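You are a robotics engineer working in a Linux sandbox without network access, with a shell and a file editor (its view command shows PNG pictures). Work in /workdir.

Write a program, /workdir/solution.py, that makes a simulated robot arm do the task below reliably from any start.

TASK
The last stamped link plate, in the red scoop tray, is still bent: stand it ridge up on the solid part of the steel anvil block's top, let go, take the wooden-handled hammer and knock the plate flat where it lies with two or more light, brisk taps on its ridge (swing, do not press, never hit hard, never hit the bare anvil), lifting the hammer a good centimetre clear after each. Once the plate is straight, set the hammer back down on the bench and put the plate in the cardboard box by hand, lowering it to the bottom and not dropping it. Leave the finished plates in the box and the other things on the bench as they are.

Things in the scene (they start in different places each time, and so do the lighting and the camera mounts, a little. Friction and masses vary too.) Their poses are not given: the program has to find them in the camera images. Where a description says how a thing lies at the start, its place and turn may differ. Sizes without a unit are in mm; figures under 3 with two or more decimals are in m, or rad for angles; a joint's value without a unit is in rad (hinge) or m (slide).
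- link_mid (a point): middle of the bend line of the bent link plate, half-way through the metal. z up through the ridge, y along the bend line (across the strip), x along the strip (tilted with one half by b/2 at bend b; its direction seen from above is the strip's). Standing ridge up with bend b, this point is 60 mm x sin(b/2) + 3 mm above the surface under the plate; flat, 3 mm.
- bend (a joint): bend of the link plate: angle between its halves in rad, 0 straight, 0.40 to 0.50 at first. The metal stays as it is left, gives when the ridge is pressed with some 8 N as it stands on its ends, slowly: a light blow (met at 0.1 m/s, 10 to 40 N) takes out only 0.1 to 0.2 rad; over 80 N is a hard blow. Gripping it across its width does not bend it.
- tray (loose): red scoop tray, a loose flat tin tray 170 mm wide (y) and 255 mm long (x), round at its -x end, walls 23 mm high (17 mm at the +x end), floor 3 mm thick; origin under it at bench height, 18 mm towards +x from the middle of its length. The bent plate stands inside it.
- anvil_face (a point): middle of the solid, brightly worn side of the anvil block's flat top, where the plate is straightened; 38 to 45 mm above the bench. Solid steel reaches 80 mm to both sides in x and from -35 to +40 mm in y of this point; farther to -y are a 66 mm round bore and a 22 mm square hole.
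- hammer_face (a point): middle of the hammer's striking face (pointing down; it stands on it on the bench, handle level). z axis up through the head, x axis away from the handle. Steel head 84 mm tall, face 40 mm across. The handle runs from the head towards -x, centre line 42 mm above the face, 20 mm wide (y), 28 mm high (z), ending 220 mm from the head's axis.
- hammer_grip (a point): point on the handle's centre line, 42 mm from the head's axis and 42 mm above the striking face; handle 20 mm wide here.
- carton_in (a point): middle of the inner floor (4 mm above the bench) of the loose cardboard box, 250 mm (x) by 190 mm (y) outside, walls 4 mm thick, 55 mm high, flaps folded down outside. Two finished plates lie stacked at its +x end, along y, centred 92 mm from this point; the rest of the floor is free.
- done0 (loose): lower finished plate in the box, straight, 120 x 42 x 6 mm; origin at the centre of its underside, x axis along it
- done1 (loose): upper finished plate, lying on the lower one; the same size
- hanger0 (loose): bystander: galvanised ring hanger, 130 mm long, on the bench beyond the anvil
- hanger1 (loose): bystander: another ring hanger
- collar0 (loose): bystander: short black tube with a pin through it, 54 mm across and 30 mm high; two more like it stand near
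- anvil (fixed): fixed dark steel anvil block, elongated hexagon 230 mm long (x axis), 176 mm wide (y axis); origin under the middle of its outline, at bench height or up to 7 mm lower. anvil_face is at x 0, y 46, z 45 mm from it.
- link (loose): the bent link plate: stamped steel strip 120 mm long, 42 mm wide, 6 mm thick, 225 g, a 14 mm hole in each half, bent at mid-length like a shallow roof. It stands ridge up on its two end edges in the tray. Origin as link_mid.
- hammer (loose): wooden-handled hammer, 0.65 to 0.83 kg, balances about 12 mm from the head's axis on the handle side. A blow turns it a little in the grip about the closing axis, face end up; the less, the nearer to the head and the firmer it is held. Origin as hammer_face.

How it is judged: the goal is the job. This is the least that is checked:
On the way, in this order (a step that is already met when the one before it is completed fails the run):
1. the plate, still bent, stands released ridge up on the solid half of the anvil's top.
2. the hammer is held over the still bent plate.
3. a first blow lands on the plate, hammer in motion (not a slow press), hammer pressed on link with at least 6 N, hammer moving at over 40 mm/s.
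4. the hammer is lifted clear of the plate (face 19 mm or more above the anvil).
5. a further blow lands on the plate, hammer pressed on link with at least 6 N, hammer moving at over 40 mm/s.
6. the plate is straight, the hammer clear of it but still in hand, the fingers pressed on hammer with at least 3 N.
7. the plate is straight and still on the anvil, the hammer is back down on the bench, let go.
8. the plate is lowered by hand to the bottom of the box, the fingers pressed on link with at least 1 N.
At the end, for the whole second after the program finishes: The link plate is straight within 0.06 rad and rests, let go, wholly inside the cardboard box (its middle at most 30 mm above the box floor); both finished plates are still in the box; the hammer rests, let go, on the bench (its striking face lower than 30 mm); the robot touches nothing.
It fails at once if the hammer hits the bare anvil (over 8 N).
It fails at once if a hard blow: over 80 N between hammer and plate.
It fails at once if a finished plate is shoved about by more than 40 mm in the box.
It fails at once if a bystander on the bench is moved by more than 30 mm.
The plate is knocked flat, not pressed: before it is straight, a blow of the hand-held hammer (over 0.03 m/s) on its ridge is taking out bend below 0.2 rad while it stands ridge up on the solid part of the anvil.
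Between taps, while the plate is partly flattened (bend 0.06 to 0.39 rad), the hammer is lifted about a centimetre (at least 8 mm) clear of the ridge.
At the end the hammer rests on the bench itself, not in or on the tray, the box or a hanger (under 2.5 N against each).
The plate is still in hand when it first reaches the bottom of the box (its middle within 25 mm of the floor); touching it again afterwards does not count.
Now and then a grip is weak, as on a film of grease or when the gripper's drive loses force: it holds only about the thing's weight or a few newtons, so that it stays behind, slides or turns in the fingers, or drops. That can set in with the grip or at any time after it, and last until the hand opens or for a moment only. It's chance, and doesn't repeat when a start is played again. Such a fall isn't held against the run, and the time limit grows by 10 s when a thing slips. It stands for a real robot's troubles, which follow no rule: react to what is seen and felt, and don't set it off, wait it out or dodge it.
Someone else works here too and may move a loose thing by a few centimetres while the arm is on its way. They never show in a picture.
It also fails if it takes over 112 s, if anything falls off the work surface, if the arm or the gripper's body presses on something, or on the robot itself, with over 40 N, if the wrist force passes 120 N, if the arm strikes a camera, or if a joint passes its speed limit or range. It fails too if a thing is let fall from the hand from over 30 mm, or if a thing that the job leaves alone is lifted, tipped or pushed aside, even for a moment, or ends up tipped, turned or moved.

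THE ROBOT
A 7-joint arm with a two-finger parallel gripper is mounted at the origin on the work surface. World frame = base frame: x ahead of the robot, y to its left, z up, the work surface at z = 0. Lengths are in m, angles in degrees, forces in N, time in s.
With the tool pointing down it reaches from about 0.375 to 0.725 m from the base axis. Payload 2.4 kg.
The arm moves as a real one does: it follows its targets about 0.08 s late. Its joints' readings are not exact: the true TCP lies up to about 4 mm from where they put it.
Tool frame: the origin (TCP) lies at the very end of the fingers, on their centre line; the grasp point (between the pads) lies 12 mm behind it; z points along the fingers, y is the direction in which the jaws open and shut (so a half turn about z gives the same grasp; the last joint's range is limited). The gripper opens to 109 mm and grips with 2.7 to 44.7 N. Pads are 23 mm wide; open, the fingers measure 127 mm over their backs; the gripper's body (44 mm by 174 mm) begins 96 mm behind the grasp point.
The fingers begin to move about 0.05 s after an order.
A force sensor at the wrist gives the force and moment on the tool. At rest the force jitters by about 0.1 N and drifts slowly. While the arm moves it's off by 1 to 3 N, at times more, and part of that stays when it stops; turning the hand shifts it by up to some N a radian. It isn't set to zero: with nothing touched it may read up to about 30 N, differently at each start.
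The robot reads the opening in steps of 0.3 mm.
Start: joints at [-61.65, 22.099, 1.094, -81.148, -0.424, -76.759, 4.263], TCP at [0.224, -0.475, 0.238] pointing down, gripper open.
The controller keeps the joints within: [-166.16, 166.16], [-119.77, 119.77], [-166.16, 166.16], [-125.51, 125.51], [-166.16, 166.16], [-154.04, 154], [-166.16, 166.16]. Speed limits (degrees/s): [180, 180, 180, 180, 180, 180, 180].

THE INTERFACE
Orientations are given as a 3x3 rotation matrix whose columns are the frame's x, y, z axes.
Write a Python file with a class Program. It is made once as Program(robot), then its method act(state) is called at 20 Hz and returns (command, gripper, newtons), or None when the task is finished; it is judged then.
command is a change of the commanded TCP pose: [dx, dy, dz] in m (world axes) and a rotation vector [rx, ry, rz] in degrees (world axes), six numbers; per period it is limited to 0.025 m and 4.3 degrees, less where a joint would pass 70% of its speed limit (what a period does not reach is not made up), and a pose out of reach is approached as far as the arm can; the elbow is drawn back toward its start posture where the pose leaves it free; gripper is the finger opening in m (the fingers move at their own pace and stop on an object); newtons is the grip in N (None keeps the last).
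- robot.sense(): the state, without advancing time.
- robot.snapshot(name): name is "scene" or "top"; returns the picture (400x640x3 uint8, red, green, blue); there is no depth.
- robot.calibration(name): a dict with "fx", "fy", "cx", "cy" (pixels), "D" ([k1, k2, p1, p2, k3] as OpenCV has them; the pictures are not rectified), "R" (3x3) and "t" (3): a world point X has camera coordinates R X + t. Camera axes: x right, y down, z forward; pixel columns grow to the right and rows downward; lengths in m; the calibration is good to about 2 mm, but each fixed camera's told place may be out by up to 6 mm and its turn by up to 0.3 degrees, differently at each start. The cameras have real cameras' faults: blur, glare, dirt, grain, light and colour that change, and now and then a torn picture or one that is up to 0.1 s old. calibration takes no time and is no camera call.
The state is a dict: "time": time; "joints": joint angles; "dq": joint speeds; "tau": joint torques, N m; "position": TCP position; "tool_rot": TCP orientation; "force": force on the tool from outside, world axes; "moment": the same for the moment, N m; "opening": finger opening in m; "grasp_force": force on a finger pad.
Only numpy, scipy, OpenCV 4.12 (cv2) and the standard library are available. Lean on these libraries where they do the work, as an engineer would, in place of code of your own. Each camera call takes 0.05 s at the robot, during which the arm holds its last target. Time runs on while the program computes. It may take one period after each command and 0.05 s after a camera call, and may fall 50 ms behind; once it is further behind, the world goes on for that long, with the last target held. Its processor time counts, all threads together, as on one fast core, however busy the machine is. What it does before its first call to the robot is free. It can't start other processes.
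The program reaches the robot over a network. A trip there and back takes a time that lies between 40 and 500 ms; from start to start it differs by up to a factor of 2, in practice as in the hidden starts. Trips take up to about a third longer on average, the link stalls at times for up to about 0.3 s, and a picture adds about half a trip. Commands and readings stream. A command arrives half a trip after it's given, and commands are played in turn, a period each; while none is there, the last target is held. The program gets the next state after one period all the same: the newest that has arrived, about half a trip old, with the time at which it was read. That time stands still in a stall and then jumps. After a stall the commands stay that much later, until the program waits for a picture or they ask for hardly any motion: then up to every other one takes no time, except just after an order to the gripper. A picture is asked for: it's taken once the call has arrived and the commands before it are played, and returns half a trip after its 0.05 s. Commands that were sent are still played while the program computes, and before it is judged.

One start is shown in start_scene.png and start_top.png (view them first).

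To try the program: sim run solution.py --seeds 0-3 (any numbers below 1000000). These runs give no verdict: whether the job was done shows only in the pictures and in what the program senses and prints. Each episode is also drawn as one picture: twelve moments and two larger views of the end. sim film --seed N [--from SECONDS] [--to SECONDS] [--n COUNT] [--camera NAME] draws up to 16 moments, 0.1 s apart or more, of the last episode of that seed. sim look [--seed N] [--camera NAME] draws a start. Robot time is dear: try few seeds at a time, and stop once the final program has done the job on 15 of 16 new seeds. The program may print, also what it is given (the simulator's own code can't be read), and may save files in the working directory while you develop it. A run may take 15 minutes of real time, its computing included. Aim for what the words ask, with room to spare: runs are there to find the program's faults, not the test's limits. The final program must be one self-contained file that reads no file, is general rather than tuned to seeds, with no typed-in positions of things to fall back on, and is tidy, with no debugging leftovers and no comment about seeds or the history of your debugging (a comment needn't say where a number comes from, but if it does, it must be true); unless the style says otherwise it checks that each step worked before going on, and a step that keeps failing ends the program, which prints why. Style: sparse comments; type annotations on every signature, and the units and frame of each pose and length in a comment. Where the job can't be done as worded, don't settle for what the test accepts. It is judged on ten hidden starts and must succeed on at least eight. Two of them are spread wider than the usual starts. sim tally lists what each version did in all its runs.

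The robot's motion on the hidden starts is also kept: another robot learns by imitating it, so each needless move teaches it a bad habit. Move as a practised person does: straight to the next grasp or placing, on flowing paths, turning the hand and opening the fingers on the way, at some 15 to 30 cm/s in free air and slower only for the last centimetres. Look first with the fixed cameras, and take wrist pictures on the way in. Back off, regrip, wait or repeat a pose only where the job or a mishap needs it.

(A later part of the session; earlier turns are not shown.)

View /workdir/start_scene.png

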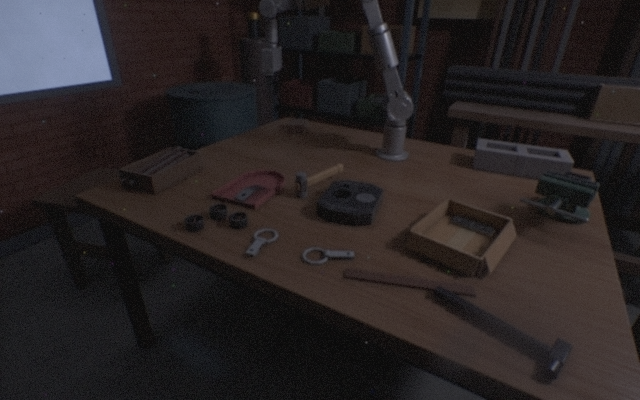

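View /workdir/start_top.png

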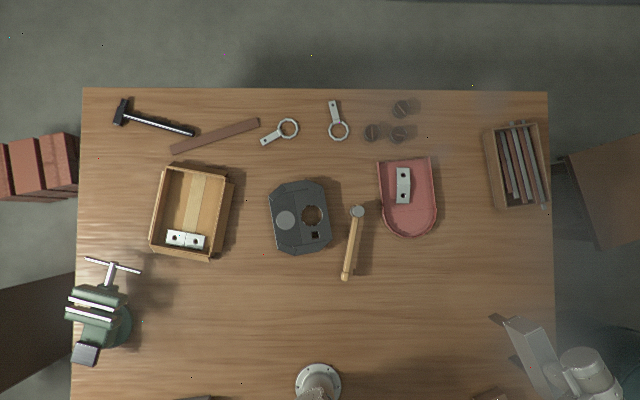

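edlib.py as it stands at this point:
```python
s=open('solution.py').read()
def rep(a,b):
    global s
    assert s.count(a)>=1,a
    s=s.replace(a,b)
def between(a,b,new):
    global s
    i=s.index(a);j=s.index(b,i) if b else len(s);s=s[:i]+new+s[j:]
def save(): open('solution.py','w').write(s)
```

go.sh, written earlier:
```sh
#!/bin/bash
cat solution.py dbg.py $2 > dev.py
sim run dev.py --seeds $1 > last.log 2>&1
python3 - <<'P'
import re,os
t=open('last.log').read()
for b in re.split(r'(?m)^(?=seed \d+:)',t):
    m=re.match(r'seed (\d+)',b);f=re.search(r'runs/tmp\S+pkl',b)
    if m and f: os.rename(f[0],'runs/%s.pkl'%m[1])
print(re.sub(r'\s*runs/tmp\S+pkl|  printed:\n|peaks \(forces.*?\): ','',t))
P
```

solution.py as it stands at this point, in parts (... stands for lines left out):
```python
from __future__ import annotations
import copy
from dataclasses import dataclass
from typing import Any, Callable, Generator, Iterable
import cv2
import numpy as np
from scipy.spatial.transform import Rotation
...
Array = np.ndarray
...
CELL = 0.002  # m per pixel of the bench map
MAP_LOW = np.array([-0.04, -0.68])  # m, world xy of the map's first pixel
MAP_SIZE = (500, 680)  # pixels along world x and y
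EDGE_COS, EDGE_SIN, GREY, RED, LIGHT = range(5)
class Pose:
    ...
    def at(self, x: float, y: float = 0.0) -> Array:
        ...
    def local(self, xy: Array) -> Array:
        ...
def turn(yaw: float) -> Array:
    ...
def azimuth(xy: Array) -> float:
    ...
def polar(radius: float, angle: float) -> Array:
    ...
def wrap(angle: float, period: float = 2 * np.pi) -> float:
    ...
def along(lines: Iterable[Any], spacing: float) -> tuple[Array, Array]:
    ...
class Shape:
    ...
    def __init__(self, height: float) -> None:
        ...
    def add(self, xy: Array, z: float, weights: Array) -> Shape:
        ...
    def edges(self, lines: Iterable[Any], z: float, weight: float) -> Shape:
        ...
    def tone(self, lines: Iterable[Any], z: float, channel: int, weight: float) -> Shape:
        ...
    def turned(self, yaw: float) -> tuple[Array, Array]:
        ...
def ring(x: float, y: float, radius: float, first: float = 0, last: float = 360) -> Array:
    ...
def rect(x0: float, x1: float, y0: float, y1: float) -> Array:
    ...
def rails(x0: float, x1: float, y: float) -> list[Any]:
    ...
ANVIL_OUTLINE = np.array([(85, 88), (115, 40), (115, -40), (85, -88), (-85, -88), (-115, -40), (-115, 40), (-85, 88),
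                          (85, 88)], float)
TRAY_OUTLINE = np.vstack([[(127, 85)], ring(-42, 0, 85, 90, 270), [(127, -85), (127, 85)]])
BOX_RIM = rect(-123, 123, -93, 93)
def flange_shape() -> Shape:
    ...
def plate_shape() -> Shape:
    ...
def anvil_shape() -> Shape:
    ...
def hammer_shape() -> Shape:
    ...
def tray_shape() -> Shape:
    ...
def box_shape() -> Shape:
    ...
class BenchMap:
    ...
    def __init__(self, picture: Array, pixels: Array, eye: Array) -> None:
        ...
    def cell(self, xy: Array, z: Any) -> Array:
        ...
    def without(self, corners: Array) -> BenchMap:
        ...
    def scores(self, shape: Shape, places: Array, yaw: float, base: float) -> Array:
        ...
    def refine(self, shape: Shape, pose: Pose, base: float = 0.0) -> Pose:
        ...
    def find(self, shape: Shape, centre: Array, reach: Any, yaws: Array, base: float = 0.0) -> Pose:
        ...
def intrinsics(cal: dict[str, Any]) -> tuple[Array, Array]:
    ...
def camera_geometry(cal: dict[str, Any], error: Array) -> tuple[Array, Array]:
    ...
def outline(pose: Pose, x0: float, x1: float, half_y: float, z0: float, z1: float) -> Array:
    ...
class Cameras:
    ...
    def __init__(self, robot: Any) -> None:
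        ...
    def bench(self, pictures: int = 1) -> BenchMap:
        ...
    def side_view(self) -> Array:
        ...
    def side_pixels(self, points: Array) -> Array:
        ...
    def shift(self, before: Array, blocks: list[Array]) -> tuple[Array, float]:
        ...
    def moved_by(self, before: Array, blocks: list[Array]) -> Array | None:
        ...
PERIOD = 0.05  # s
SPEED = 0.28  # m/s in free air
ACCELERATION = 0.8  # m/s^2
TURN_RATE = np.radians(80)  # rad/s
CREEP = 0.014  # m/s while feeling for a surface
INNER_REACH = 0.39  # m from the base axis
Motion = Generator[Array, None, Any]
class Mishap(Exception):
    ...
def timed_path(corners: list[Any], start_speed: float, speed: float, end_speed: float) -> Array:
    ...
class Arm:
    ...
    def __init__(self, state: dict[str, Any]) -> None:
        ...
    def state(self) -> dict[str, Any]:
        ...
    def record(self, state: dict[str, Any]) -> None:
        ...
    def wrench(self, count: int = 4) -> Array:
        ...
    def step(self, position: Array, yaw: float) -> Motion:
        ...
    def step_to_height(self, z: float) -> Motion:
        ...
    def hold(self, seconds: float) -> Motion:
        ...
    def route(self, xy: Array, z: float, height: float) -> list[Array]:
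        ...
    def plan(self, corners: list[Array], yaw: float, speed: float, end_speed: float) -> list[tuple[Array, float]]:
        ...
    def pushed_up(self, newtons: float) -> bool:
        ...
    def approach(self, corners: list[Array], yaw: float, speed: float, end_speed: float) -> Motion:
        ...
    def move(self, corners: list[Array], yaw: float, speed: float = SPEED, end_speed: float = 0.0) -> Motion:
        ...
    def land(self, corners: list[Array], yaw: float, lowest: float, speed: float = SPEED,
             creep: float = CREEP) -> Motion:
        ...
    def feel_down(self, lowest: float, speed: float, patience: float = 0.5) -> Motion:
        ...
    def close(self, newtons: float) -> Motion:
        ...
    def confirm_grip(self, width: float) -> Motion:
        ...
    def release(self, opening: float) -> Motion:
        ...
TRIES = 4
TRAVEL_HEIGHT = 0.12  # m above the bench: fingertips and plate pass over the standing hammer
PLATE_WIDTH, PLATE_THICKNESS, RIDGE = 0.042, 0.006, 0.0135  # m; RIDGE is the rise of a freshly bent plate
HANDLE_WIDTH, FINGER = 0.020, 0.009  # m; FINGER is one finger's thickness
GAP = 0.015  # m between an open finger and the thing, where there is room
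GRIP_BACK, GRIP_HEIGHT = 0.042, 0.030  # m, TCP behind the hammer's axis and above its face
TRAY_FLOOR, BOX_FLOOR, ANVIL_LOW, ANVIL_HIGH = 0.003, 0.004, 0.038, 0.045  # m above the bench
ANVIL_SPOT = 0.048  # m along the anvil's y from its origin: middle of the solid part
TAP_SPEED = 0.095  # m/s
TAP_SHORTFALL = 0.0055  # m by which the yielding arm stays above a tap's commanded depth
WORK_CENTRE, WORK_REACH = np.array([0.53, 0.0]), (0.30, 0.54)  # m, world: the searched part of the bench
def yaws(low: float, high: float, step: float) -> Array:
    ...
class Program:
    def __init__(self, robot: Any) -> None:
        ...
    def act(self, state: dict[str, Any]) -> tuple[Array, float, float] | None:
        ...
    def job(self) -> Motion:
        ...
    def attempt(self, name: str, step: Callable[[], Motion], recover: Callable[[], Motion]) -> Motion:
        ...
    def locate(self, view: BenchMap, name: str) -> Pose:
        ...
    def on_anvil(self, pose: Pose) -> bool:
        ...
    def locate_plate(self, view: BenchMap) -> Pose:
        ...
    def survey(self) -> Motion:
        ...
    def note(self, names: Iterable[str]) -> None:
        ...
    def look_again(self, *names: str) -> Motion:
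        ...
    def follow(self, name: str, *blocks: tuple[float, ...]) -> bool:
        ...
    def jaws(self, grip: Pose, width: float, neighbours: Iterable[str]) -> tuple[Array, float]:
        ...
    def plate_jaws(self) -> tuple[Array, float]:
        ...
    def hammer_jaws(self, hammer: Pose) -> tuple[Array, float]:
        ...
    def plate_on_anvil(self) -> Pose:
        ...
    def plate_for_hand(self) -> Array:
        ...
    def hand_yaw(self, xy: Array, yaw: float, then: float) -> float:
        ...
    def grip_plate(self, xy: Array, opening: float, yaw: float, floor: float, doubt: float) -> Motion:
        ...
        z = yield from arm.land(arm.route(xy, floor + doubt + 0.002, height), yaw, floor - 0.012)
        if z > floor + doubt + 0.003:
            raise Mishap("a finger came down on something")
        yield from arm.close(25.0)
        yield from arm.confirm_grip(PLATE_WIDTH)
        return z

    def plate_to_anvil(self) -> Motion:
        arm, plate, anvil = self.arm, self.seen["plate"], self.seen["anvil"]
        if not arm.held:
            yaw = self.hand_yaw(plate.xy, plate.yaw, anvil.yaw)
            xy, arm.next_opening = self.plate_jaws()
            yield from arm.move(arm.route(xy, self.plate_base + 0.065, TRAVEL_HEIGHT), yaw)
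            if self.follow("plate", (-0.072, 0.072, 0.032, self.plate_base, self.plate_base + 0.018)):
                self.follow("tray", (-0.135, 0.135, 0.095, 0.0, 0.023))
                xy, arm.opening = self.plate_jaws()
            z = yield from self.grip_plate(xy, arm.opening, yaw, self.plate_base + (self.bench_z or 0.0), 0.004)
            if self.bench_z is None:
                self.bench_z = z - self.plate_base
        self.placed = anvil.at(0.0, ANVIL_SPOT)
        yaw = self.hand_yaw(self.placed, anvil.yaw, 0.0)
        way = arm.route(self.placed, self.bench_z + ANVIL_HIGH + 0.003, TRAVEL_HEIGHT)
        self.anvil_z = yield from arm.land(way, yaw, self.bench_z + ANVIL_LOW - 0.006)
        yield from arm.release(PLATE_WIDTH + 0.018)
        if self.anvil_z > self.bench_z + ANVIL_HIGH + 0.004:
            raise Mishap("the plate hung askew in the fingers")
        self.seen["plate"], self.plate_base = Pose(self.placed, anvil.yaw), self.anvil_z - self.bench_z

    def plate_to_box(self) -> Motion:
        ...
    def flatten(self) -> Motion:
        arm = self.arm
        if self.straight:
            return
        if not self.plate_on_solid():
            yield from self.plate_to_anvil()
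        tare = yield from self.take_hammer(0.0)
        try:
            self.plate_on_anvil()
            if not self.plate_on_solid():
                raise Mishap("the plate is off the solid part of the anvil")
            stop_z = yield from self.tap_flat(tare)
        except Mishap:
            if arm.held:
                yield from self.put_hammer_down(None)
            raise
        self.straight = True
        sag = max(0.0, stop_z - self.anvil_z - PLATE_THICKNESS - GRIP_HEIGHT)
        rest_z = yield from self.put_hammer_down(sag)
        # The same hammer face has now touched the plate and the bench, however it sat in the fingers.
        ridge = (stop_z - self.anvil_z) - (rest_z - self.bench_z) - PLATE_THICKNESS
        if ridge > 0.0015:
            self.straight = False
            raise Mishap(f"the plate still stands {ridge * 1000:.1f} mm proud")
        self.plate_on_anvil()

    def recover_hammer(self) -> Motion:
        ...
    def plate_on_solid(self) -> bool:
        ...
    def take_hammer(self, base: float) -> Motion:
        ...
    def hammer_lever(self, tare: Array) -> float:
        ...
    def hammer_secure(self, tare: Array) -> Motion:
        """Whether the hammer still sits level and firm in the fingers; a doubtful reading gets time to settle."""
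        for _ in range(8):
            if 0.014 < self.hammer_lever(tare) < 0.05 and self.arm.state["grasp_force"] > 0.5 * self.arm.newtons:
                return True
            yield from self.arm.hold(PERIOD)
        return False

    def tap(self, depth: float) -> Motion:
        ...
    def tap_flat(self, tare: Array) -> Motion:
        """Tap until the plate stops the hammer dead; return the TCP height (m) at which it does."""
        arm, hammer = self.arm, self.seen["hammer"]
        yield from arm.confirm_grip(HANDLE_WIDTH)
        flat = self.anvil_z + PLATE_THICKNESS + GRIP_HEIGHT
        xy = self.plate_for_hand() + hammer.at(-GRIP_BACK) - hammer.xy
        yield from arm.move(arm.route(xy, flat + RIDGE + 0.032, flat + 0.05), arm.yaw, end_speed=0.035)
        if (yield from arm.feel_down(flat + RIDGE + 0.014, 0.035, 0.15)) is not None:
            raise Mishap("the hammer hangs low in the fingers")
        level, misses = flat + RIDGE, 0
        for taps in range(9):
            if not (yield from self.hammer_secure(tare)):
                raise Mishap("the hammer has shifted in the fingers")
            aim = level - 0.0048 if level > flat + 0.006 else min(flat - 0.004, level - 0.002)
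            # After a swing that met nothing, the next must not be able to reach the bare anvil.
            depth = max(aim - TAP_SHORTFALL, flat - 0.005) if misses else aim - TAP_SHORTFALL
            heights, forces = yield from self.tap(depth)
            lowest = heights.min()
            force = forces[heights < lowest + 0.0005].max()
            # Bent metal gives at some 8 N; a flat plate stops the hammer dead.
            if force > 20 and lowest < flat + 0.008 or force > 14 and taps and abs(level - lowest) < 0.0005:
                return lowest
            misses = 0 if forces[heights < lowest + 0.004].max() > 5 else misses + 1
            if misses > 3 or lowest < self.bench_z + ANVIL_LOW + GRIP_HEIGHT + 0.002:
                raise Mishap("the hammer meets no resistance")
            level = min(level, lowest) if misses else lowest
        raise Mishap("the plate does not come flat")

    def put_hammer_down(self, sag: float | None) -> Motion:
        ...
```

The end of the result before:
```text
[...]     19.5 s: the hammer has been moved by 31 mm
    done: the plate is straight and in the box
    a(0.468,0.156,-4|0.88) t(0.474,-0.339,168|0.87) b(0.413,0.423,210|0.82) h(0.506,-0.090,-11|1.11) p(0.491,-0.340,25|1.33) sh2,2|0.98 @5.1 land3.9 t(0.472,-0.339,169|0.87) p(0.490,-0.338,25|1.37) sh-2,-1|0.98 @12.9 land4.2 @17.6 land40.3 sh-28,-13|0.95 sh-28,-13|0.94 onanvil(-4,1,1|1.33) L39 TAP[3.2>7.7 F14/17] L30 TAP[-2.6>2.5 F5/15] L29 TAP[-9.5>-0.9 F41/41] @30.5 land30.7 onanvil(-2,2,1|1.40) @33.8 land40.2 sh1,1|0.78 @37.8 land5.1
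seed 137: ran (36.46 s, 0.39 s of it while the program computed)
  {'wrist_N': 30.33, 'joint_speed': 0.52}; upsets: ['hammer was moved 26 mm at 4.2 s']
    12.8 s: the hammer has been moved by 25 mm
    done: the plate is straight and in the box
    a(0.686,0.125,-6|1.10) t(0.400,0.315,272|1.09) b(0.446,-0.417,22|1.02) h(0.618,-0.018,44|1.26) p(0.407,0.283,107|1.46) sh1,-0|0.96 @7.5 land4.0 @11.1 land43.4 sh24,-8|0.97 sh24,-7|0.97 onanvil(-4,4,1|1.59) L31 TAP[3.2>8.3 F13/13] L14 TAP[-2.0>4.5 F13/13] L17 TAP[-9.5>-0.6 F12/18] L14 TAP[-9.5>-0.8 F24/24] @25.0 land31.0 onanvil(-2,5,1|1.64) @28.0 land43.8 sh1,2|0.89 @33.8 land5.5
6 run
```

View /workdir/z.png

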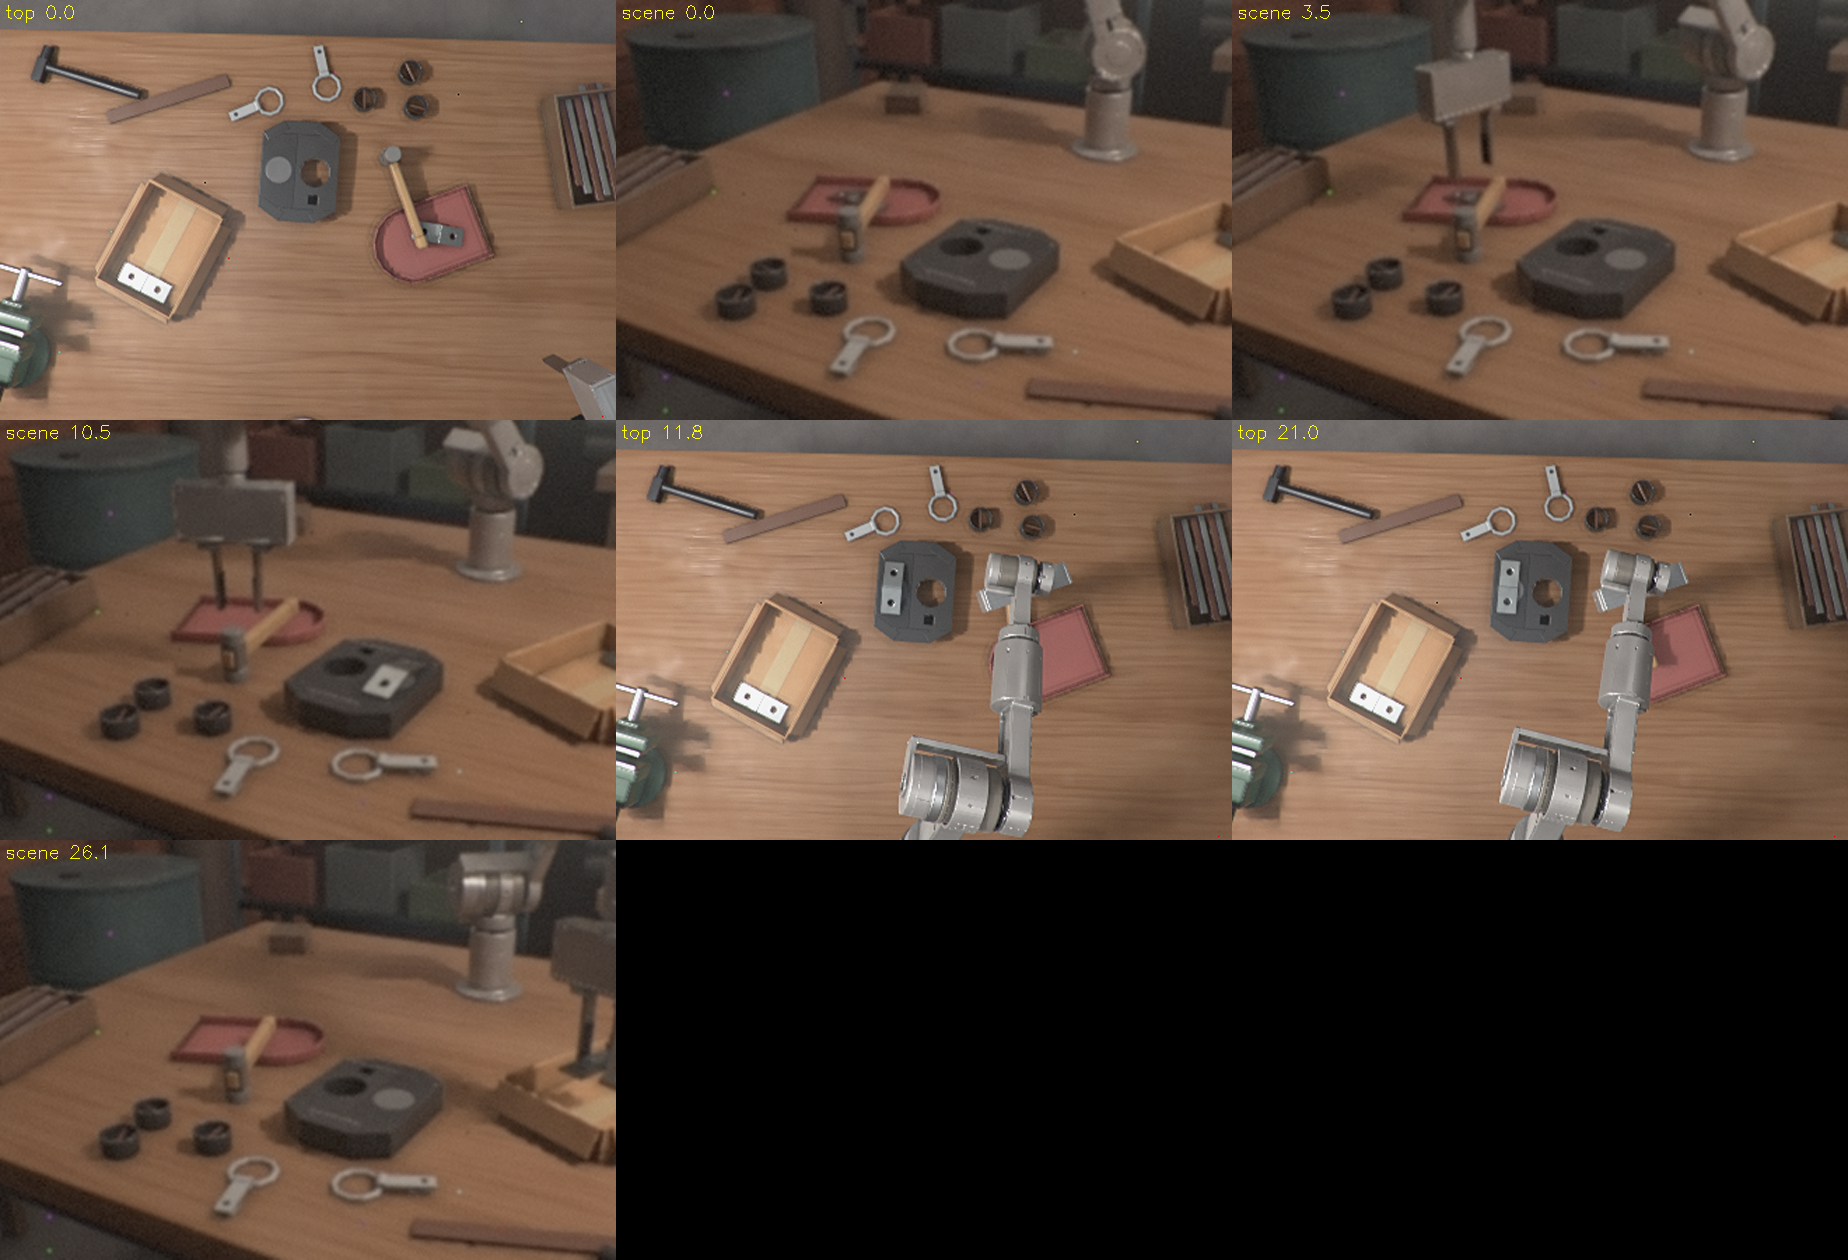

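```bash
cd /workdir; cat > ed7.py <<'E'
from edlib import *
rep('''                self.bench_z = z - self.plate_base
''','''                self.bench_z = z - self.plate_base
            yield from self.draw_from_under_handle()
''')
rep('''    def plate_to_anvil(self)''','''    def draw_from_under_handle(self) -> Motion:
        """If the hammer's handle overhangs the gripped plate, draw the plate out lengthwise before it is lifted."""
        arm, plate = self.arm, self.seen["plate"]
        handle = np.array([plate.local(self.seen["hammer"].at(x)) for x in np.linspace(-0.22, 0.0, 45)])
        over = handle[np.all(np.abs(handle) < (0.076, 0.035), axis=1), 0]
        if over.size:
            way = polar(np.sign(over.mean()) * (np.abs(over).min() - 0.08), plate.yaw)
            yield from arm.move([arm.target + (0, 0, 0.012), arm.target + (*way, 0.02)], arm.yaw, 0.1)

    def plate_to_anvil(self)''')
rep("        level, misses = flat + RIDGE, 0\n","        level, misses = flat + RIDGE, 0\n        through = np.interp(np.linalg.norm(xy), (0.45, 0.7), (0.002, 0.005))  # m below flat; the arm is softer far out\n")
rep("min(flat - 0.004, level","min(flat - through, level")
rep("0.014 < self.hammer_lever","0.012 < self.hammer_lever")
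rep('''                return lowest
''','''                print(f"{arm.state['time']:.1f} s: solid after {taps + 1} taps, the last of {forces.max():.0f} N")
                return lowest
''')
rep('''        self.plate_on_anvil()

    def recover_hammer''','''        print(f"{arm.state['time']:.1f} s: hammer down; the ridge measures {ridge * 1000:.1f} mm")
        self.plate_on_anvil()

    def recover_hammer''')
save()
E
python3 ed7.py; ./go.sh 110; cat solution.py; awk 'length>120' solution.py
```

```text
seed 110: ran (31.66 s, 0.41 s of it while the program computed)
  {'wrist_N': 26.79, 'joint_speed': 0.32}
    18.8 s: solid after 3 taps, the last of 24 N
    21.8 s: hammer down; the ridge measures -0.2 mm
    done: the plate is straight and in the box
    a(0.631,0.025,-3|1.14) t(0.485,-0.278,291|0.91) b(0.451,0.328,154|0.97) h(0.672,-0.180,20|1.43) p(0.497,-0.299,80|1.08) sh-0,1|0.99 @5.1 land4.2 @9.5 land44.5 sh-1,0|0.85 onanvil(-0,5,1|1.60) L22 TAP[3.2>8.8 F6/17] L21 TAP[-1.5>4.2 F5/14] L23 TAP[-9.3>-0.3 F24/24] @21.6 land31.2 onanvil(2,6,1|1.62) @24.6 land45.0 sh1,-0|0.75 @28.9 land5.3
seed 110 drawn, picture: /workdir/pics/film_64_110.png
1 run

from __future__ import annotations

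import copy
from dataclasses import dataclass
from typing import Any, Callable, Generator, Iterable

import cv2
import numpy as np
from scipy.spatial.transform import Rotation

cv2.setNumThreads(1)

Array = np.ndarray

# ---------------------------------------------------------------- vision

CELL = 0.002  # m per pixel of the bench map
MAP_LOW = np.array([-0.04, -0.68])  # m, world xy of the map's first pixel
MAP_SIZE = (500, 680)  # pixels along world x and y
EDGE_COS, EDGE_SIN, GREY, RED, LIGHT = range(5)


@dataclass
class Pose:
    xy: Array  # m, world
    yaw: float  # rad about world z
    score: float = 0.0

    def at(self, x: float, y: float = 0.0) -> Array:
        """World xy (m) of a point given in this frame (m)."""
        return self.xy + turn(self.yaw) @ (x, y)

    def local(self, xy: Array) -> Array:
        """A world xy (m) in this frame (m)."""
        return turn(-self.yaw) @ (xy - self.xy)


def turn(yaw: float) -> Array:
    return np.array([[np.cos(yaw), -np.sin(yaw)], [np.sin(yaw), np.cos(yaw)]])


def azimuth(xy: Array) -> float:
    return float(np.arctan2(xy[1], xy[0]))


def polar(radius: float, angle: float) -> Array:
    return radius * np.array([np.cos(angle), np.sin(angle)])


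def wrap(angle: float, period: float = 2 * np.pi) -> float:
    return (angle + period / 2) % period - period / 2


def along(lines: Iterable[Any], spacing: float) -> tuple[Array, Array]:
    """Points spread along polylines (in the unit of the spacing), and the direction (rad) at each."""
    points, angles = [], []
    for line in lines:
        line = np.asarray(line, float)
        for a, b in zip(line, line[1:]):
            n = max(1, round(np.linalg.norm(b - a) / spacing))
            points += [a + (b - a) * (i + 0.5) / n for i in range(n)]
            angles += [azimuth(b - a)] * n
    return np.array(points), np.array(angles)


class Shape:
    """Weighted probes of edge direction and colour. All lengths in mm, in the thing's own frame."""

    def __init__(self, height: float) -> None:
        self.height = height / 1000  # m above the thing's origin, of most of the probes
        self.points = np.zeros((0, 3))  # m, thing's frame
        self.weights = np.zeros((0, 5))

    def add(self, xy: Array, z: float, weights: Array) -> Shape:
        self.points = np.vstack([self.points, np.c_[xy, np.full(len(xy), z)] / 1000])
        self.weights = np.vstack([self.weights, weights / len(xy)])
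        return self

    def edges(self, lines: Iterable[Any], z: float, weight: float) -> Shape:
        points, angles = along(lines, 4)
        weights = np.zeros((len(points), 5))
        weights[:, EDGE_COS], weights[:, EDGE_SIN] = -np.cos(2 * angles), -np.sin(2 * angles)
        return self.add(points, z, weight * weights)

    def tone(self, lines: Iterable[Any], z: float, channel: int, weight: float) -> Shape:
        points, _ = along(lines, 6)
        weights = np.zeros((len(points), 5))
        weights[:, channel] = weight
        return self.add(points, z, weights)

    def turned(self, yaw: float) -> tuple[Array, Array]:
        weights = self.weights.copy()
        weights[:, :2] = weights[:, :2] @ turn(2 * yaw).T
        return self.points[:, :2] @ turn(yaw).T, weights


def ring(x: float, y: float, radius: float, first: float = 0, last: float = 360) -> Array:
    angles = np.radians(np.linspace(first, last, max(9, int(radius * (last - first) / 360))))
    return np.c_[x + radius * np.cos(angles), y + radius * np.sin(angles)]


def rect(x0: float, x1: float, y0: float, y1: float) -> Array:
    return np.array([(x0, y0), (x1, y0), (x1, y1), (x0, y1), (x0, y0)], float)


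def rails(x0: float, x1: float, y: float) -> list[Any]:
    return [[(x0, y), (x1, y)], [(x0, -y), (x1, -y)]]


# Outlines in mm, each in its thing's frame; the tray's is about the middle of its length.
ANVIL_OUTLINE = np.array([(85, 88), (115, 40), (115, -40), (85, -88), (-85, -88), (-115, -40), (-115, 40), (-85, 88),
                          (85, 88)], float)
TRAY_OUTLINE = np.vstack([[(127, 85)], ring(-42, 0, 85, 90, 270), [(127, -85), (127, 85)]])
BOX_RIM = rect(-123, 123, -93, 93)


def flange_shape() -> Shape:
    shape = Shape(12).edges([ring(0, 0, 74, -100, 100)], 12, 1.0)
    return shape.tone([ring(0, 0, 67, -100, 100)], 12, GREY, 0.3).tone([ring(0, 0, 81, -100, 100)], 12, GREY, -0.3)


def plate_shape() -> Shape:
    half, holes, z = 59, (-34, 34), 13
    shape = Shape(z).edges([rect(-half, half, -21, 21)], z, 0.5)
    shape.edges([ring(x, 0, 7) for x in holes], z, 0.3)
    shape.tone([ring(x, 0, 2) for x in holes], z, LIGHT, -0.3)
    shape.tone([ring(x, 0, 14) for x in holes], z, LIGHT, 0.3)
    return shape.tone([rect(-half + 6, half - 6, -15, 15)], z, GREY, 0.25)


def anvil_shape() -> Shape:
    shape = Shape(42).edges([ANVIL_OUTLINE], 42, 0.3).edges([ring(0, 46, 30), ring(0, -38, 33)], 42, 0.4)
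    shape.edges([rect(-73, -51, -49, -27)], 42, 0.05)
    return shape.tone([0.9 * ANVIL_OUTLINE], 42, GREY, 0.4).tone([1.15 * ANVIL_OUTLINE], 42, GREY, -0.2)


def hammer_shape() -> Shape:
    shape = Shape(60).edges(rails(-215, -25, 10), 50, 0.4).edges([ring(0, 0, 19)], 84, 0.3)
    shape.edges([[(-220, -8), (-220, 8)]], 50, 0.05)
    shape.tone([ring(0, 0, 11)], 84, GREY, 0.35).tone([ring(0, 0, 34)], 84, GREY, -0.2)
    shape.tone([[(-210, 0), (-40, 0)]], 56, GREY, -0.2)
    return shape.tone([[(-210, 0), (-40, 0)]], 56, LIGHT, 0.3).tone(rails(-210, -40, 19), 56, LIGHT, -0.3)


def tray_shape() -> Shape:
    shape = Shape(20).edges([TRAY_OUTLINE], 20, 0.4)
    return shape.tone([0.88 * TRAY_OUTLINE], 20, RED, 0.7).tone([1.15 * TRAY_OUTLINE], 20, RED, -0.5)


def box_shape() -> Shape:
    shape = Shape(30).edges([BOX_RIM], 55, 0.5).edges(rails(-100, 60, 22), 4, 0.2)
    shape.edges([rect(71, 113, -60, 60)], 16, 0.15)
    shape.tone([rect(78, 100, -50, 50)], 16, GREY, 0.3)
    return shape.tone([rect(-100, 50, -70, 70)], 4, GREY, -0.2).tone([rect(-100, 50, -70, 70)], 4, RED, -0.2)


class BenchMap:
    """A picture from above, redrawn on the plane of the bench and turned into edge and colour cues."""

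    def __init__(self, picture: Array, pixels: Array, eye: Array) -> None:
        self.eye = eye  # m, world position of the camera
        picture = cv2.GaussianBlur(picture, (0, 0), 0.6)
        self.flat = cv2.remap(picture, pixels, None, cv2.INTER_CUBIC, borderMode=cv2.BORDER_REPLICATE)
        log = np.log(self.flat.astype(np.float32) + 12)
        red, green, blue = cv2.split(log)
        light = (red + green + blue) / 3
        warm = cv2.GaussianBlur(red - blue, (0, 0), 1.0)
        rosy = cv2.GaussianBlur(red - 1.7 * green + 0.7 * blue, (0, 0), 1.5)
        xx = xy = yy = 0
        for channel in (light, 0.7 * warm):
            dx = cv2.Sobel(channel, cv2.CV_32F, 0, 1, scale=1 / 8)
            dy = cv2.Sobel(channel, cv2.CV_32F, 1, 0, scale=1 / 8)
            xx, xy, yy = xx + dx * dx, xy + dx * dy, yy + dy * dy
        energy = xx + yy
        norm = energy + 5 * np.median(energy[::4, ::4]) + 0.015 ** 2
        norm += cv2.blur(energy, (7, 7)) * 0.5
        wood = max(float(np.median(warm[::4, ::4])), 0.1)
        grey = np.clip(1.3 - 1.3 * warm / wood, 0, 1)
        rosy = np.clip((rosy - np.median(rosy[::4, ::4])) / (0.4 * wood), 0, 1)
        light = np.tanh(3 * (light - cv2.blur(light, (21, 21))))
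        self.cues = [c.astype(np.float32) for c in (1.5 * (xx - yy) / norm, 3 * xy / norm, grey, rosy, light)]

    def cell(self, xy: Array, z: Any) -> Array:
        """Map coordinates (pixels) at which world points (m) at height z (m) appear."""
        return (self.eye[:2] + (xy - self.eye[:2]) * self.eye[2] / (self.eye[2] - z) - MAP_LOW) / CELL

    def without(self, corners: Array) -> BenchMap:
        """A copy that is blank between the corners (m, world)."""
        cells = np.round(self.cell(corners[:, :2], corners[:, 2:])[:, ::-1]).astype(np.int32)
        other = copy.copy(self)
        other.cues = [cv2.fillConvexPoly(cue.copy(), cv2.convexHull(cells), 0.0) for cue in self.cues]
        return other

    def scores(self, shape: Shape, places: Array, yaw: float, base: float) -> Array:
        """Fit of the shape at each world xy (m), turned by yaw (rad), its origin base (m) above the bench."""
        offsets, weights = shape.turned(yaw)
        cells = self.cell(places[:, None] + offsets, base + shape.points[:, 2:]).astype(np.float32)
        total = np.zeros(len(places))
        for cue, weight in zip(self.cues, weights.T):
            used = weight != 0
            if used.any():
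                total += cv2.remap(cue, cells[:, used, 1], cells[:, used, 0], cv2.INTER_LINEAR) @ weight[used]
        return total

    def refine(self, shape: Shape, pose: Pose, base: float = 0.0) -> Pose:
        grid = np.mgrid[-2:3, -2:3].reshape(2, -1).T
        size = np.abs(shape.points[:, :2]).max()
        for step in (0.003, 0.002, 0.001, 0.0005):
            places = pose.xy + step * grid
            yaws = pose.yaw + np.arange(-2, 3) * step / size
            fits = np.array([self.scores(shape, places, yaw, base) for yaw in yaws])
            i, j = np.unravel_index(fits.argmax(), fits.shape)
            pose = Pose(places[j], float(yaws[i]), float(fits[i, j]))
        return pose

    def find(self, shape: Shape, centre: Array, reach: Any, yaws: Array, base: float = 0.0) -> Pose:
        """Best pose within reach (m, along world x and y) of centre (m, world) among the yaws (rad)."""
        z = base + shape.height
        scale = self.eye[2] / (self.eye[2] - z)
        half = int(np.linalg.norm(shape.points[:, :2], axis=1).max() * 1.15 / (2 * CELL)) + 6
        middle = np.round(self.cell(centre, z) / 2).astype(int)
        span = np.ceil(np.broadcast_to(reach, 2) * scale / (2 * CELL)).astype(int) + half
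        size = tuple(cv2.getOptimalDFTSize(int(2 * s + 1)) for s in span)
        low = middle - span
        shift = np.array([[2, 0, 2 * low[1]], [0, 2, 2 * low[0]]], float)
        spectra = [cv2.dft(cv2.warpAffine(cv2.blur(cue, (3, 3)), shift, size[::-1], flags=cv2.WARP_INVERSE_MAP))
                   for cue in self.cues]
        found = []
        for yaw in yaws:
            offsets, weights = shape.turned(yaw)
            cells = self.cell(centre + offsets, base + shape.points[:, 2:]) - self.cell(centre, z)
            index = tuple((np.round(cells / 2).astype(int) + half).T)
            product = np.zeros(size, np.float32)
            for spectrum, weight in zip(spectra, weights.T):
                if weight.any():
                    kernel = np.zeros(size, np.float32)
                    np.add.at(kernel, index, weight.astype(np.float32))
                    product += cv2.mulSpectrums(spectrum, cv2.dft(kernel), 0, conjB=True)
            fit = cv2.idft(product, flags=cv2.DFT_SCALE)[:2 * (span[0] - half) + 1, :2 * (span[1] - half) + 1]
            _, best, _, (col, row) = cv2.minMaxLoc(fit)
            on_bench = MAP_LOW + 2 * CELL * (low + half + (row, col))
            found.append(Pose(self.eye[:2] + (on_bench - self.eye[:2]) / scale, float(yaw), best))
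        found.sort(key=lambda pose: -pose.score)
        return max((self.refine(shape, pose, base) for pose in found[:4]), key=lambda pose: pose.score)


def intrinsics(cal: dict[str, Any]) -> tuple[Array, Array]:
    return np.array([[cal["fx"], 0, cal["cx"]], [0, cal["fy"], cal["cy"]], [0, 0, 1]]), np.asarray(cal["D"], float)


def camera_geometry(cal: dict[str, Any], error: Array) -> tuple[Array, Array]:
    """Picture position (pixels) of each map cell and the camera's place (m, world), less an xy error (m, world)."""
    rot = np.asarray(cal["R"], float)
    t = cal["t"] + rot[:, :2] @ error
    cell_to_world = np.array([[0, CELL, MAP_LOW[0]], [CELL, 0, MAP_LOW[1]], [0, 0, 1]])
    cell_to_ray = np.c_[rot[:, :2], t] @ cell_to_world
    pixels, _ = cv2.initUndistortRectifyMap(*intrinsics(cal), np.linalg.inv(cell_to_ray), np.eye(3), MAP_SIZE[::-1],
                                            cv2.CV_32FC2)
    return pixels, -rot.T @ t


def outline(pose: Pose, x0: float, x1: float, half_y: float, z0: float, z1: float) -> Array:
    """World corners (m) of a block given in the pose's frame (m; z above the bench)."""
    return np.array([(*pose.at(x, y), z) for x in (x0, x1) for y in (-half_y, half_y) for z in (z0, z1)])


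class Cameras:
    """The top camera finds things; the scene camera, which sees under the hand, follows them if they are moved."""

    def __init__(self, robot: Any) -> None:
        self.robot = robot
        self.top, self.side = robot.calibration("top"), robot.calibration("scene")
        self.geometry: tuple[Array, Array] | None = None

    def bench(self, pictures: int = 1) -> BenchMap:
        picture = np.median([self.robot.snapshot("top") for _ in range(pictures)], axis=0).astype(np.uint8)
        if self.geometry is None:
            # The robot's flange is at the world's origin, so its seen place is the calibration's error.
            origin = np.zeros(2)
            flange = BenchMap(picture, *camera_geometry(self.top, origin)).find(flange_shape(), origin, 0.016, [0.0])
            self.geometry = camera_geometry(self.top, flange.xy if flange.score > 1.0 else origin)
        return BenchMap(picture, *self.geometry)

    def side_view(self) -> Array:
        log = np.log(cv2.GaussianBlur(self.robot.snapshot("scene").astype(np.float32), (0, 0), 0.9) + 12)
        light = log.mean(axis=2)
        detail = light - cv2.GaussianBlur(light, (0, 0), 5)
        return cv2.merge([detail, log[..., 0] - log[..., 1], 0.5 * (log[..., 1] - log[..., 2])])

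    def side_pixels(self, points: Array) -> Array:
        """Where world points (m) appear in the scene camera (pixels)."""
        rot = cv2.Rodrigues(np.asarray(self.side["R"], float))[0]
        return cv2.projectPoints(points, rot, np.asarray(self.side["t"], float), *intrinsics(self.side))[0][:, 0]

    def shift(self, before: Array, blocks: list[Array]) -> tuple[Array, float]:
        """World xy move (m) of what blocks (m, world corners) held in an earlier side view, and the match's quality."""
        now, reach = self.side_view(), 18
        mask = np.zeros(now.shape[:2], np.uint8)
        for corners in blocks:
            cv2.fillConvexPoly(mask, cv2.convexHull(np.round(self.side_pixels(corners)).astype(np.int32)), 1)
< truncated lines 310-650 >
... for point in along(outlines[name], 6)[0] / 1000])
        beside = points[np.abs(points[:, 0]) < 0.018, 1]
        room = np.array([np.min(side * beside[side * beside > width / 2], initial=1.0) for side in (1, -1)])
        gaps = np.clip((room - width / 2 - FINGER) / 2, 0.004, GAP)
        gaps = np.minimum(gaps, gaps.min() + 0.007)
        return grip.at(0.0, (gaps[0] - gaps[1]) / 2), width + gaps.sum()

    def plate_jaws(self) -> tuple[Array, float]:
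        return self.jaws(self.seen["plate"], PLATE_WIDTH, ("tray", "box", "hammer"))

    def hammer_jaws(self, hammer: Pose) -> tuple[Array, float]:
        return self.jaws(Pose(hammer.at(-GRIP_BACK), hammer.yaw), HANDLE_WIDTH,
                         ("box",) if self.on_anvil(hammer) else ("anvil", "box"))

    def plate_on_anvil(self) -> Pose:
        """Update the plate's pose while the hand is at the hammer; if the arm hides it, the last one stands."""
        old = self.seen["plate"]
        base = self.anvil_z - self.bench_z - 0.007 * self.straight
        for _ in range(2):
            pose = self.cameras.bench().find(self.shapes["plate"], old.xy, 0.06, old.yaw + yaws(-42, 43, 6), base)
            if pose.score > 1.0:
                self.seen["plate"] = pose
                if np.linalg.norm(pose.xy - old.xy) < 0.012:
                    break
        return self.seen["plate"]

    def plate_for_hand(self) -> Array:
        """World xy (m) of the plate on the anvil. Across the strip, the place where the fingers centred it is truer."""
        plate = self.seen["plate"]
        across = plate.local(self.placed)[1]
        return plate.at(0.0, across if abs(across) < 0.014 else 0.0)

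    # ------------------------------------------------------------ the plate

    def hand_yaw(self, xy: Array, yaw: float, then: float) -> float:
        """The yaw or its half turn (rad), whichever needs less turning now and to the next yaw and suits the wrist."""
        options = [yaw + k * np.pi for k in range(-3, 4) if abs(yaw + k * np.pi - azimuth(xy)) < np.radians(135)]
        return min(options, key=lambda y: abs(y - self.arm.yaw) + abs(y - then))

    def grip_plate(self, xy: Array, opening: float, yaw: float, floor: float, doubt: float) -> Motion:
        """Grip with the fingertips on the surface under the plate, up to doubt (m) above floor (m); return its z."""
        arm = self.arm
        arm.next_opening = opening
        height = arm.target[2] if np.linalg.norm(xy - arm.target[:2]) < 0.06 else TRAVEL_HEIGHT
        z = yield from arm.land(arm.route(xy, floor + doubt + 0.002, height), yaw, floor - 0.012)
        if z > floor + doubt + 0.003:
            raise Mishap("a finger came down on something")
        yield from arm.close(25.0)
        yield from arm.confirm_grip(PLATE_WIDTH)
        return z

    def draw_from_under_handle(self) -> Motion:
        """If the hammer's handle overhangs the gripped plate, draw the plate out lengthwise before it is lifted."""
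        arm, plate = self.arm, self.seen["plate"]
        handle = np.array([plate.local(self.seen["hammer"].at(x)) for x in np.linspace(-0.22, 0.0, 45)])
        over = handle[np.all(np.abs(handle) < (0.076, 0.035), axis=1), 0]
        if over.size:
            way = polar(np.sign(over.mean()) * (np.abs(over).min() - 0.08), plate.yaw)
            yield from arm.move([arm.target + (0, 0, 0.012), arm.target + (*way, 0.02)], arm.yaw, 0.1)

    def plate_to_anvil(self) -> Motion:
        arm, plate, anvil = self.arm, self.seen["plate"], self.seen["anvil"]
        if not arm.held:
            yaw = self.hand_yaw(plate.xy, plate.yaw, anvil.yaw)
            xy, arm.next_opening = self.plate_jaws()
            yield from arm.move(arm.route(xy, self.plate_base + 0.065, TRAVEL_HEIGHT), yaw)
            if self.follow("plate", (-0.072, 0.072, 0.032, self.plate_base, self.plate_base + 0.018)):
                self.follow("tray", (-0.135, 0.135, 0.095, 0.0, 0.023))
                xy, arm.opening = self.plate_jaws()
            z = yield from self.grip_plate(xy, arm.opening, yaw, self.plate_base + (self.bench_z or 0.0), 0.004)
            if self.bench_z is None:
                self.bench_z = z - self.plate_base
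            yield from self.draw_from_under_handle()
        self.placed = anvil.at(0.0, ANVIL_SPOT)
        yaw = self.hand_yaw(self.placed, anvil.yaw, 0.0)
        way = arm.route(self.placed, self.bench_z + ANVIL_HIGH + 0.003, TRAVEL_HEIGHT)
        self.anvil_z = yield from arm.land(way, yaw, self.bench_z + ANVIL_LOW - 0.006)
        yield from arm.release(PLATE_WIDTH + 0.018)
        if self.anvil_z > self.bench_z + ANVIL_HIGH + 0.004:
            raise Mishap("the plate hung askew in the fingers")
        self.seen["plate"], self.plate_base = Pose(self.placed, anvil.yaw), self.anvil_z - self.bench_z

    def plate_to_box(self) -> Motion:
        arm, plate, box = self.arm, self.seen["plate"], self.seen["box"]
        spot = box.at(-0.025)
        if not arm.held:
            on_anvil = self.plate_base > BOX_FLOOR
            xy, opening = (self.plate_for_hand(), PLATE_WIDTH + 2 * GAP) if on_anvil else self.plate_jaws()
            floor, doubt = (self.anvil_z, 0.0) if on_anvil else (self.bench_z + self.plate_base, 0.003)
            yield from self.grip_plate(xy, opening, self.hand_yaw(xy, plate.yaw, arm.yaw), floor, doubt)
        natural = arm.yaw + (azimuth(spot) - azimuth(arm.target)) / 2
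        yaw = natural + wrap(box.yaw - natural, np.pi / 2)
        yield from arm.move(arm.route(spot, 0.085, TRAVEL_HEIGHT), yaw)
        if self.follow("box", (-0.14, 0.14, 0.11, 0.0, 0.05)):
            spot = self.seen["box"].at(-0.025)
        floor = self.bench_z + BOX_FLOOR
        z = yield from arm.land(arm.route(spot, floor + 0.005, 0.085), yaw, floor - 0.007)
        if z > floor + 0.015:
            raise Mishap("the plate met something above the box's floor")
        yield from arm.release(PLATE_WIDTH + 0.02)
        yield from arm.move([np.r_[spot, 0.10]], yaw)
        if arm.state["opening"] < PLATE_WIDTH + 0.008:
            raise Mishap("the fingers did not open")

    # ------------------------------------------------------------ the hammer

    def flatten(self) -> Motion:
        arm = self.arm
        if self.straight:
            return
        if not self.plate_on_solid():
            yield from self.plate_to_anvil()
        tare = yield from self.take_hammer(0.0)
        try:
            self.plate_on_anvil()
            if not self.plate_on_solid():
                raise Mishap("the plate is off the solid part of the anvil")
            stop_z = yield from self.tap_flat(tare)
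        except Mishap:
            if arm.held:
                yield from self.put_hammer_down(None)
            raise
        self.straight = True
        sag = max(0.0, stop_z - self.anvil_z - PLATE_THICKNESS - GRIP_HEIGHT)
        rest_z = yield from self.put_hammer_down(sag)
        # The same hammer face has now touched the plate and the bench, however it sat in the fingers.
        ridge = (stop_z - self.anvil_z) - (rest_z - self.bench_z) - PLATE_THICKNESS
        if ridge > 0.0015:
            self.straight = False
            raise Mishap(f"the plate still stands {ridge * 1000:.1f} mm proud")
        print(f"{arm.state['time']:.1f} s: hammer down; the ridge measures {ridge * 1000:.1f} mm")
        self.plate_on_anvil()

    def recover_hammer(self) -> Motion:
        try:
            yield from self.look_again("hammer")
        except Mishap:
            if not self.straight:
                raise
            print("the hammer has fallen over and is left where it lies")
        else:
            if self.on_anvil(self.seen["hammer"]):
                yield from self.take_hammer(self.anvil_z - self.bench_z + 0.003)
                yield from self.arm.confirm_grip(HANDLE_WIDTH)
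                yield from self.put_hammer_down(None)
                yield from self.look_again("hammer")
        yield from self.look_again("plate")

    def plate_on_solid(self) -> bool:
        plate, anvil = self.seen["plate"], self.seen["anvil"]
        corners = np.array([anvil.local(plate.at(x, y)) for x in (-0.06, 0.06) for y in (-0.021, 0.021)])
        return bool(np.all(np.abs(corners - (0.0, ANVIL_SPOT)) < (0.082, 0.040)))

    def take_hammer(self, base: float) -> Motion:
        """Grip the handle of the hammer standing base (m) above the bench; return the empty hand's wrist reading."""
        arm, hammer = self.arm, self.seen["hammer"]
        xy, arm.next_opening = self.hammer_jaws(hammer)
        yaw = self.hand_yaw(xy, hammer.yaw, hammer.yaw)
        yield from arm.move(arm.route(xy, base + 0.10, base + 0.105), yaw)
        if self.follow("hammer", (-0.022, 0.022, 0.022, base + 0.02, base + 0.09),
                       (-0.09, 0.0, 0.016, base + 0.024, base + 0.06)):
            xy, arm.opening = self.hammer_jaws(self.seen["hammer"])
        yield from arm.move(arm.route(xy, self.bench_z + base + GRIP_HEIGHT, base + 0.10), yaw, 0.15)
        yield from arm.hold(0.1)
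        mark = len(arm.readings)
        yield from arm.close(44.0)
        return np.median([np.r_[s["force"], s["moment"]] for s in arm.readings[mark - 3:]], axis=0)

    def hammer_lever(self, tare: Array) -> float:
        """How far (m) ahead of the fingers the hammer's weight acts."""
        load = self.arm.wrench(5) - tare
        along, across = turn(self.seen["hammer"].yaw).T
        return float(load[3:5] @ across + 0.15 * load[:2] @ along) / 7.3

    def hammer_secure(self, tare: Array) -> Motion:
        """Whether the hammer still sits level and firm in the fingers; a doubtful reading gets time to settle."""
        for _ in range(8):
            if 0.012 < self.hammer_lever(tare) < 0.05 and self.arm.state["grasp_force"] > 0.5 * self.arm.newtons:
                return True
            yield from self.arm.hold(PERIOD)
        return False

    def tap(self, depth: float) -> Motion:
        """Swing down to a commanded TCP height (m) and up again; return heights (m) and upward forces (N) met."""
        arm = self.arm
        rest, mark = arm.wrench()[2], len(arm.readings)
        top = depth + TAP_SHORTFALL + 0.022
        yield from arm.step_to_height(arm.target[2] - TAP_SPEED * PERIOD / 2)
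        while arm.target[2] > depth + 1e-6:
            yield from arm.step_to_height(max(depth, arm.target[2] - TAP_SPEED * PERIOD))
        while arm.target[2] < top - 1e-6:
            yield from arm.step_to_height(min(top, arm.target[2] + 1.2 * TAP_SPEED * PERIOD))
        deadline = arm.state["time"] + 1.5
        while arm.state["time"] < deadline:
            yield from arm.hold(PERIOD)
            heights = np.array([s["position"][2] for s in arm.readings[mark:]] or [top])
            if heights.min() < top - 0.008 and np.all(heights[max(heights.argmin(), len(heights) - 3):] > top - 0.004):
                break
        swing = arm.readings[mark:]
        return np.array([s["position"][2] for s in swing]), np.array([s["force"][2] - rest for s in swing])

    def tap_flat(self, tare: Array) -> Motion:
        """Tap until the plate stops the hammer dead; return the TCP height (m) at which it does."""
        arm, hammer = self.arm, self.seen["hammer"]
        yield from arm.confirm_grip(HANDLE_WIDTH)
        flat = self.anvil_z + PLATE_THICKNESS + GRIP_HEIGHT
        xy = self.plate_for_hand() + hammer.at(-GRIP_BACK) - hammer.xy
        yield from arm.move(arm.route(xy, flat + RIDGE + 0.032, flat + 0.05), arm.yaw, end_speed=0.035)
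        if (yield from arm.feel_down(flat + RIDGE + 0.014, 0.035, 0.15)) is not None:
            raise Mishap("the hammer hangs low in the fingers")
        level, misses = flat + RIDGE, 0
        through = np.interp(np.linalg.norm(xy), (0.45, 0.7), (0.002, 0.005))  # m below flat; the arm is softer far out
        for taps in range(9):
            if not (yield from self.hammer_secure(tare)):
                raise Mishap("the hammer has shifted in the fingers")
            aim = level - 0.0048 if level > flat + 0.006 else min(flat - through, level - 0.002)
            # After a swing that met nothing, the next must not be able to reach the bare anvil.
            depth = max(aim - TAP_SHORTFALL, flat - 0.005) if misses else aim - TAP_SHORTFALL
            heights, forces = yield from self.tap(depth)
            lowest = heights.min()
            force = forces[heights < lowest + 0.0005].max()
            # Bent metal gives at some 8 N; a flat plate stops the hammer dead.
            if force > 20 and lowest < flat + 0.008 or force > 14 and taps and abs(level - lowest) < 0.0005:
                print(f"{arm.state['time']:.1f} s: solid after {taps + 1} taps, the last of {forces.max():.0f} N")
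                return lowest
            misses = 0 if forces[heights < lowest + 0.004].max() > 5 else misses + 1
            if misses > 3 or lowest < self.bench_z + ANVIL_LOW + GRIP_HEIGHT + 0.002:
                raise Mishap("the hammer meets no resistance")
            level = min(level, lowest) if misses else lowest
        raise Mishap("the plate does not come flat")

    def put_hammer_down(self, sag: float | None) -> Motion:
        """Stand the hammer, which hangs sag (m; None if unknown) low, on the bench; return the TCP height (m) there."""
        arm, hammer = self.arm, self.seen["hammer"]
        places = [Pose(self.hammer_start.xy, hammer.yaw)]
        if not self.on_anvil(hammer):
            places.insert(0, hammer)
        xy, opening = max(map(self.hammer_jaws, places), key=lambda jaws: round(jaws[1], 3))
        home, high = self.bench_z + GRIP_HEIGHT, self.anvil_z + GRIP_HEIGHT + 0.056
        if sag is None:
            z = yield from arm.land(arm.route(xy, home + 0.075, high + 0.03), arm.yaw, home - 0.015, creep=0.03)
        else:
            z = yield from arm.approach(arm.route(xy, home + 0.042, high), arm.yaw, SPEED, 0.07)
            if z is None:
                z = yield from arm.land([np.r_[xy, home + sag + 0.004]], arm.yaw, home - 0.015, 0.07)
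        if z > home + 0.012:
            # Barely open, the fingers keep it from falling sideways while it settles.
            yield from arm.release(HANDLE_WIDTH + 0.0008)
        if z > home + 0.028:
            # It has swung head down and its handle leans on the hand, which tips it back onto its face.
            back = -polar(1.0, hammer.yaw)
            yield from arm.move([np.r_[xy + 0.07 * back, home + 0.01], np.r_[xy + 0.18 * back, home]], arm.yaw, 0.15)
            yield from arm.hold(0.5)
        yield from arm.release(opening)
        return z
        """As shift, but zero if nothing moved and None if unsure. A torn picture looks like a move, so two must agree."""
        yield from self.step(np.r_[self.target[:2], self.target[2] + np.clip(z - self.target[2], -0.02, 0.02)], self.yaw)
        return cv2.pointPolygonTest(ANVIL_OUTLINE.astype(np.float32), 1000 * self.seen["anvil"].local(pose.xy), False) > 0
```

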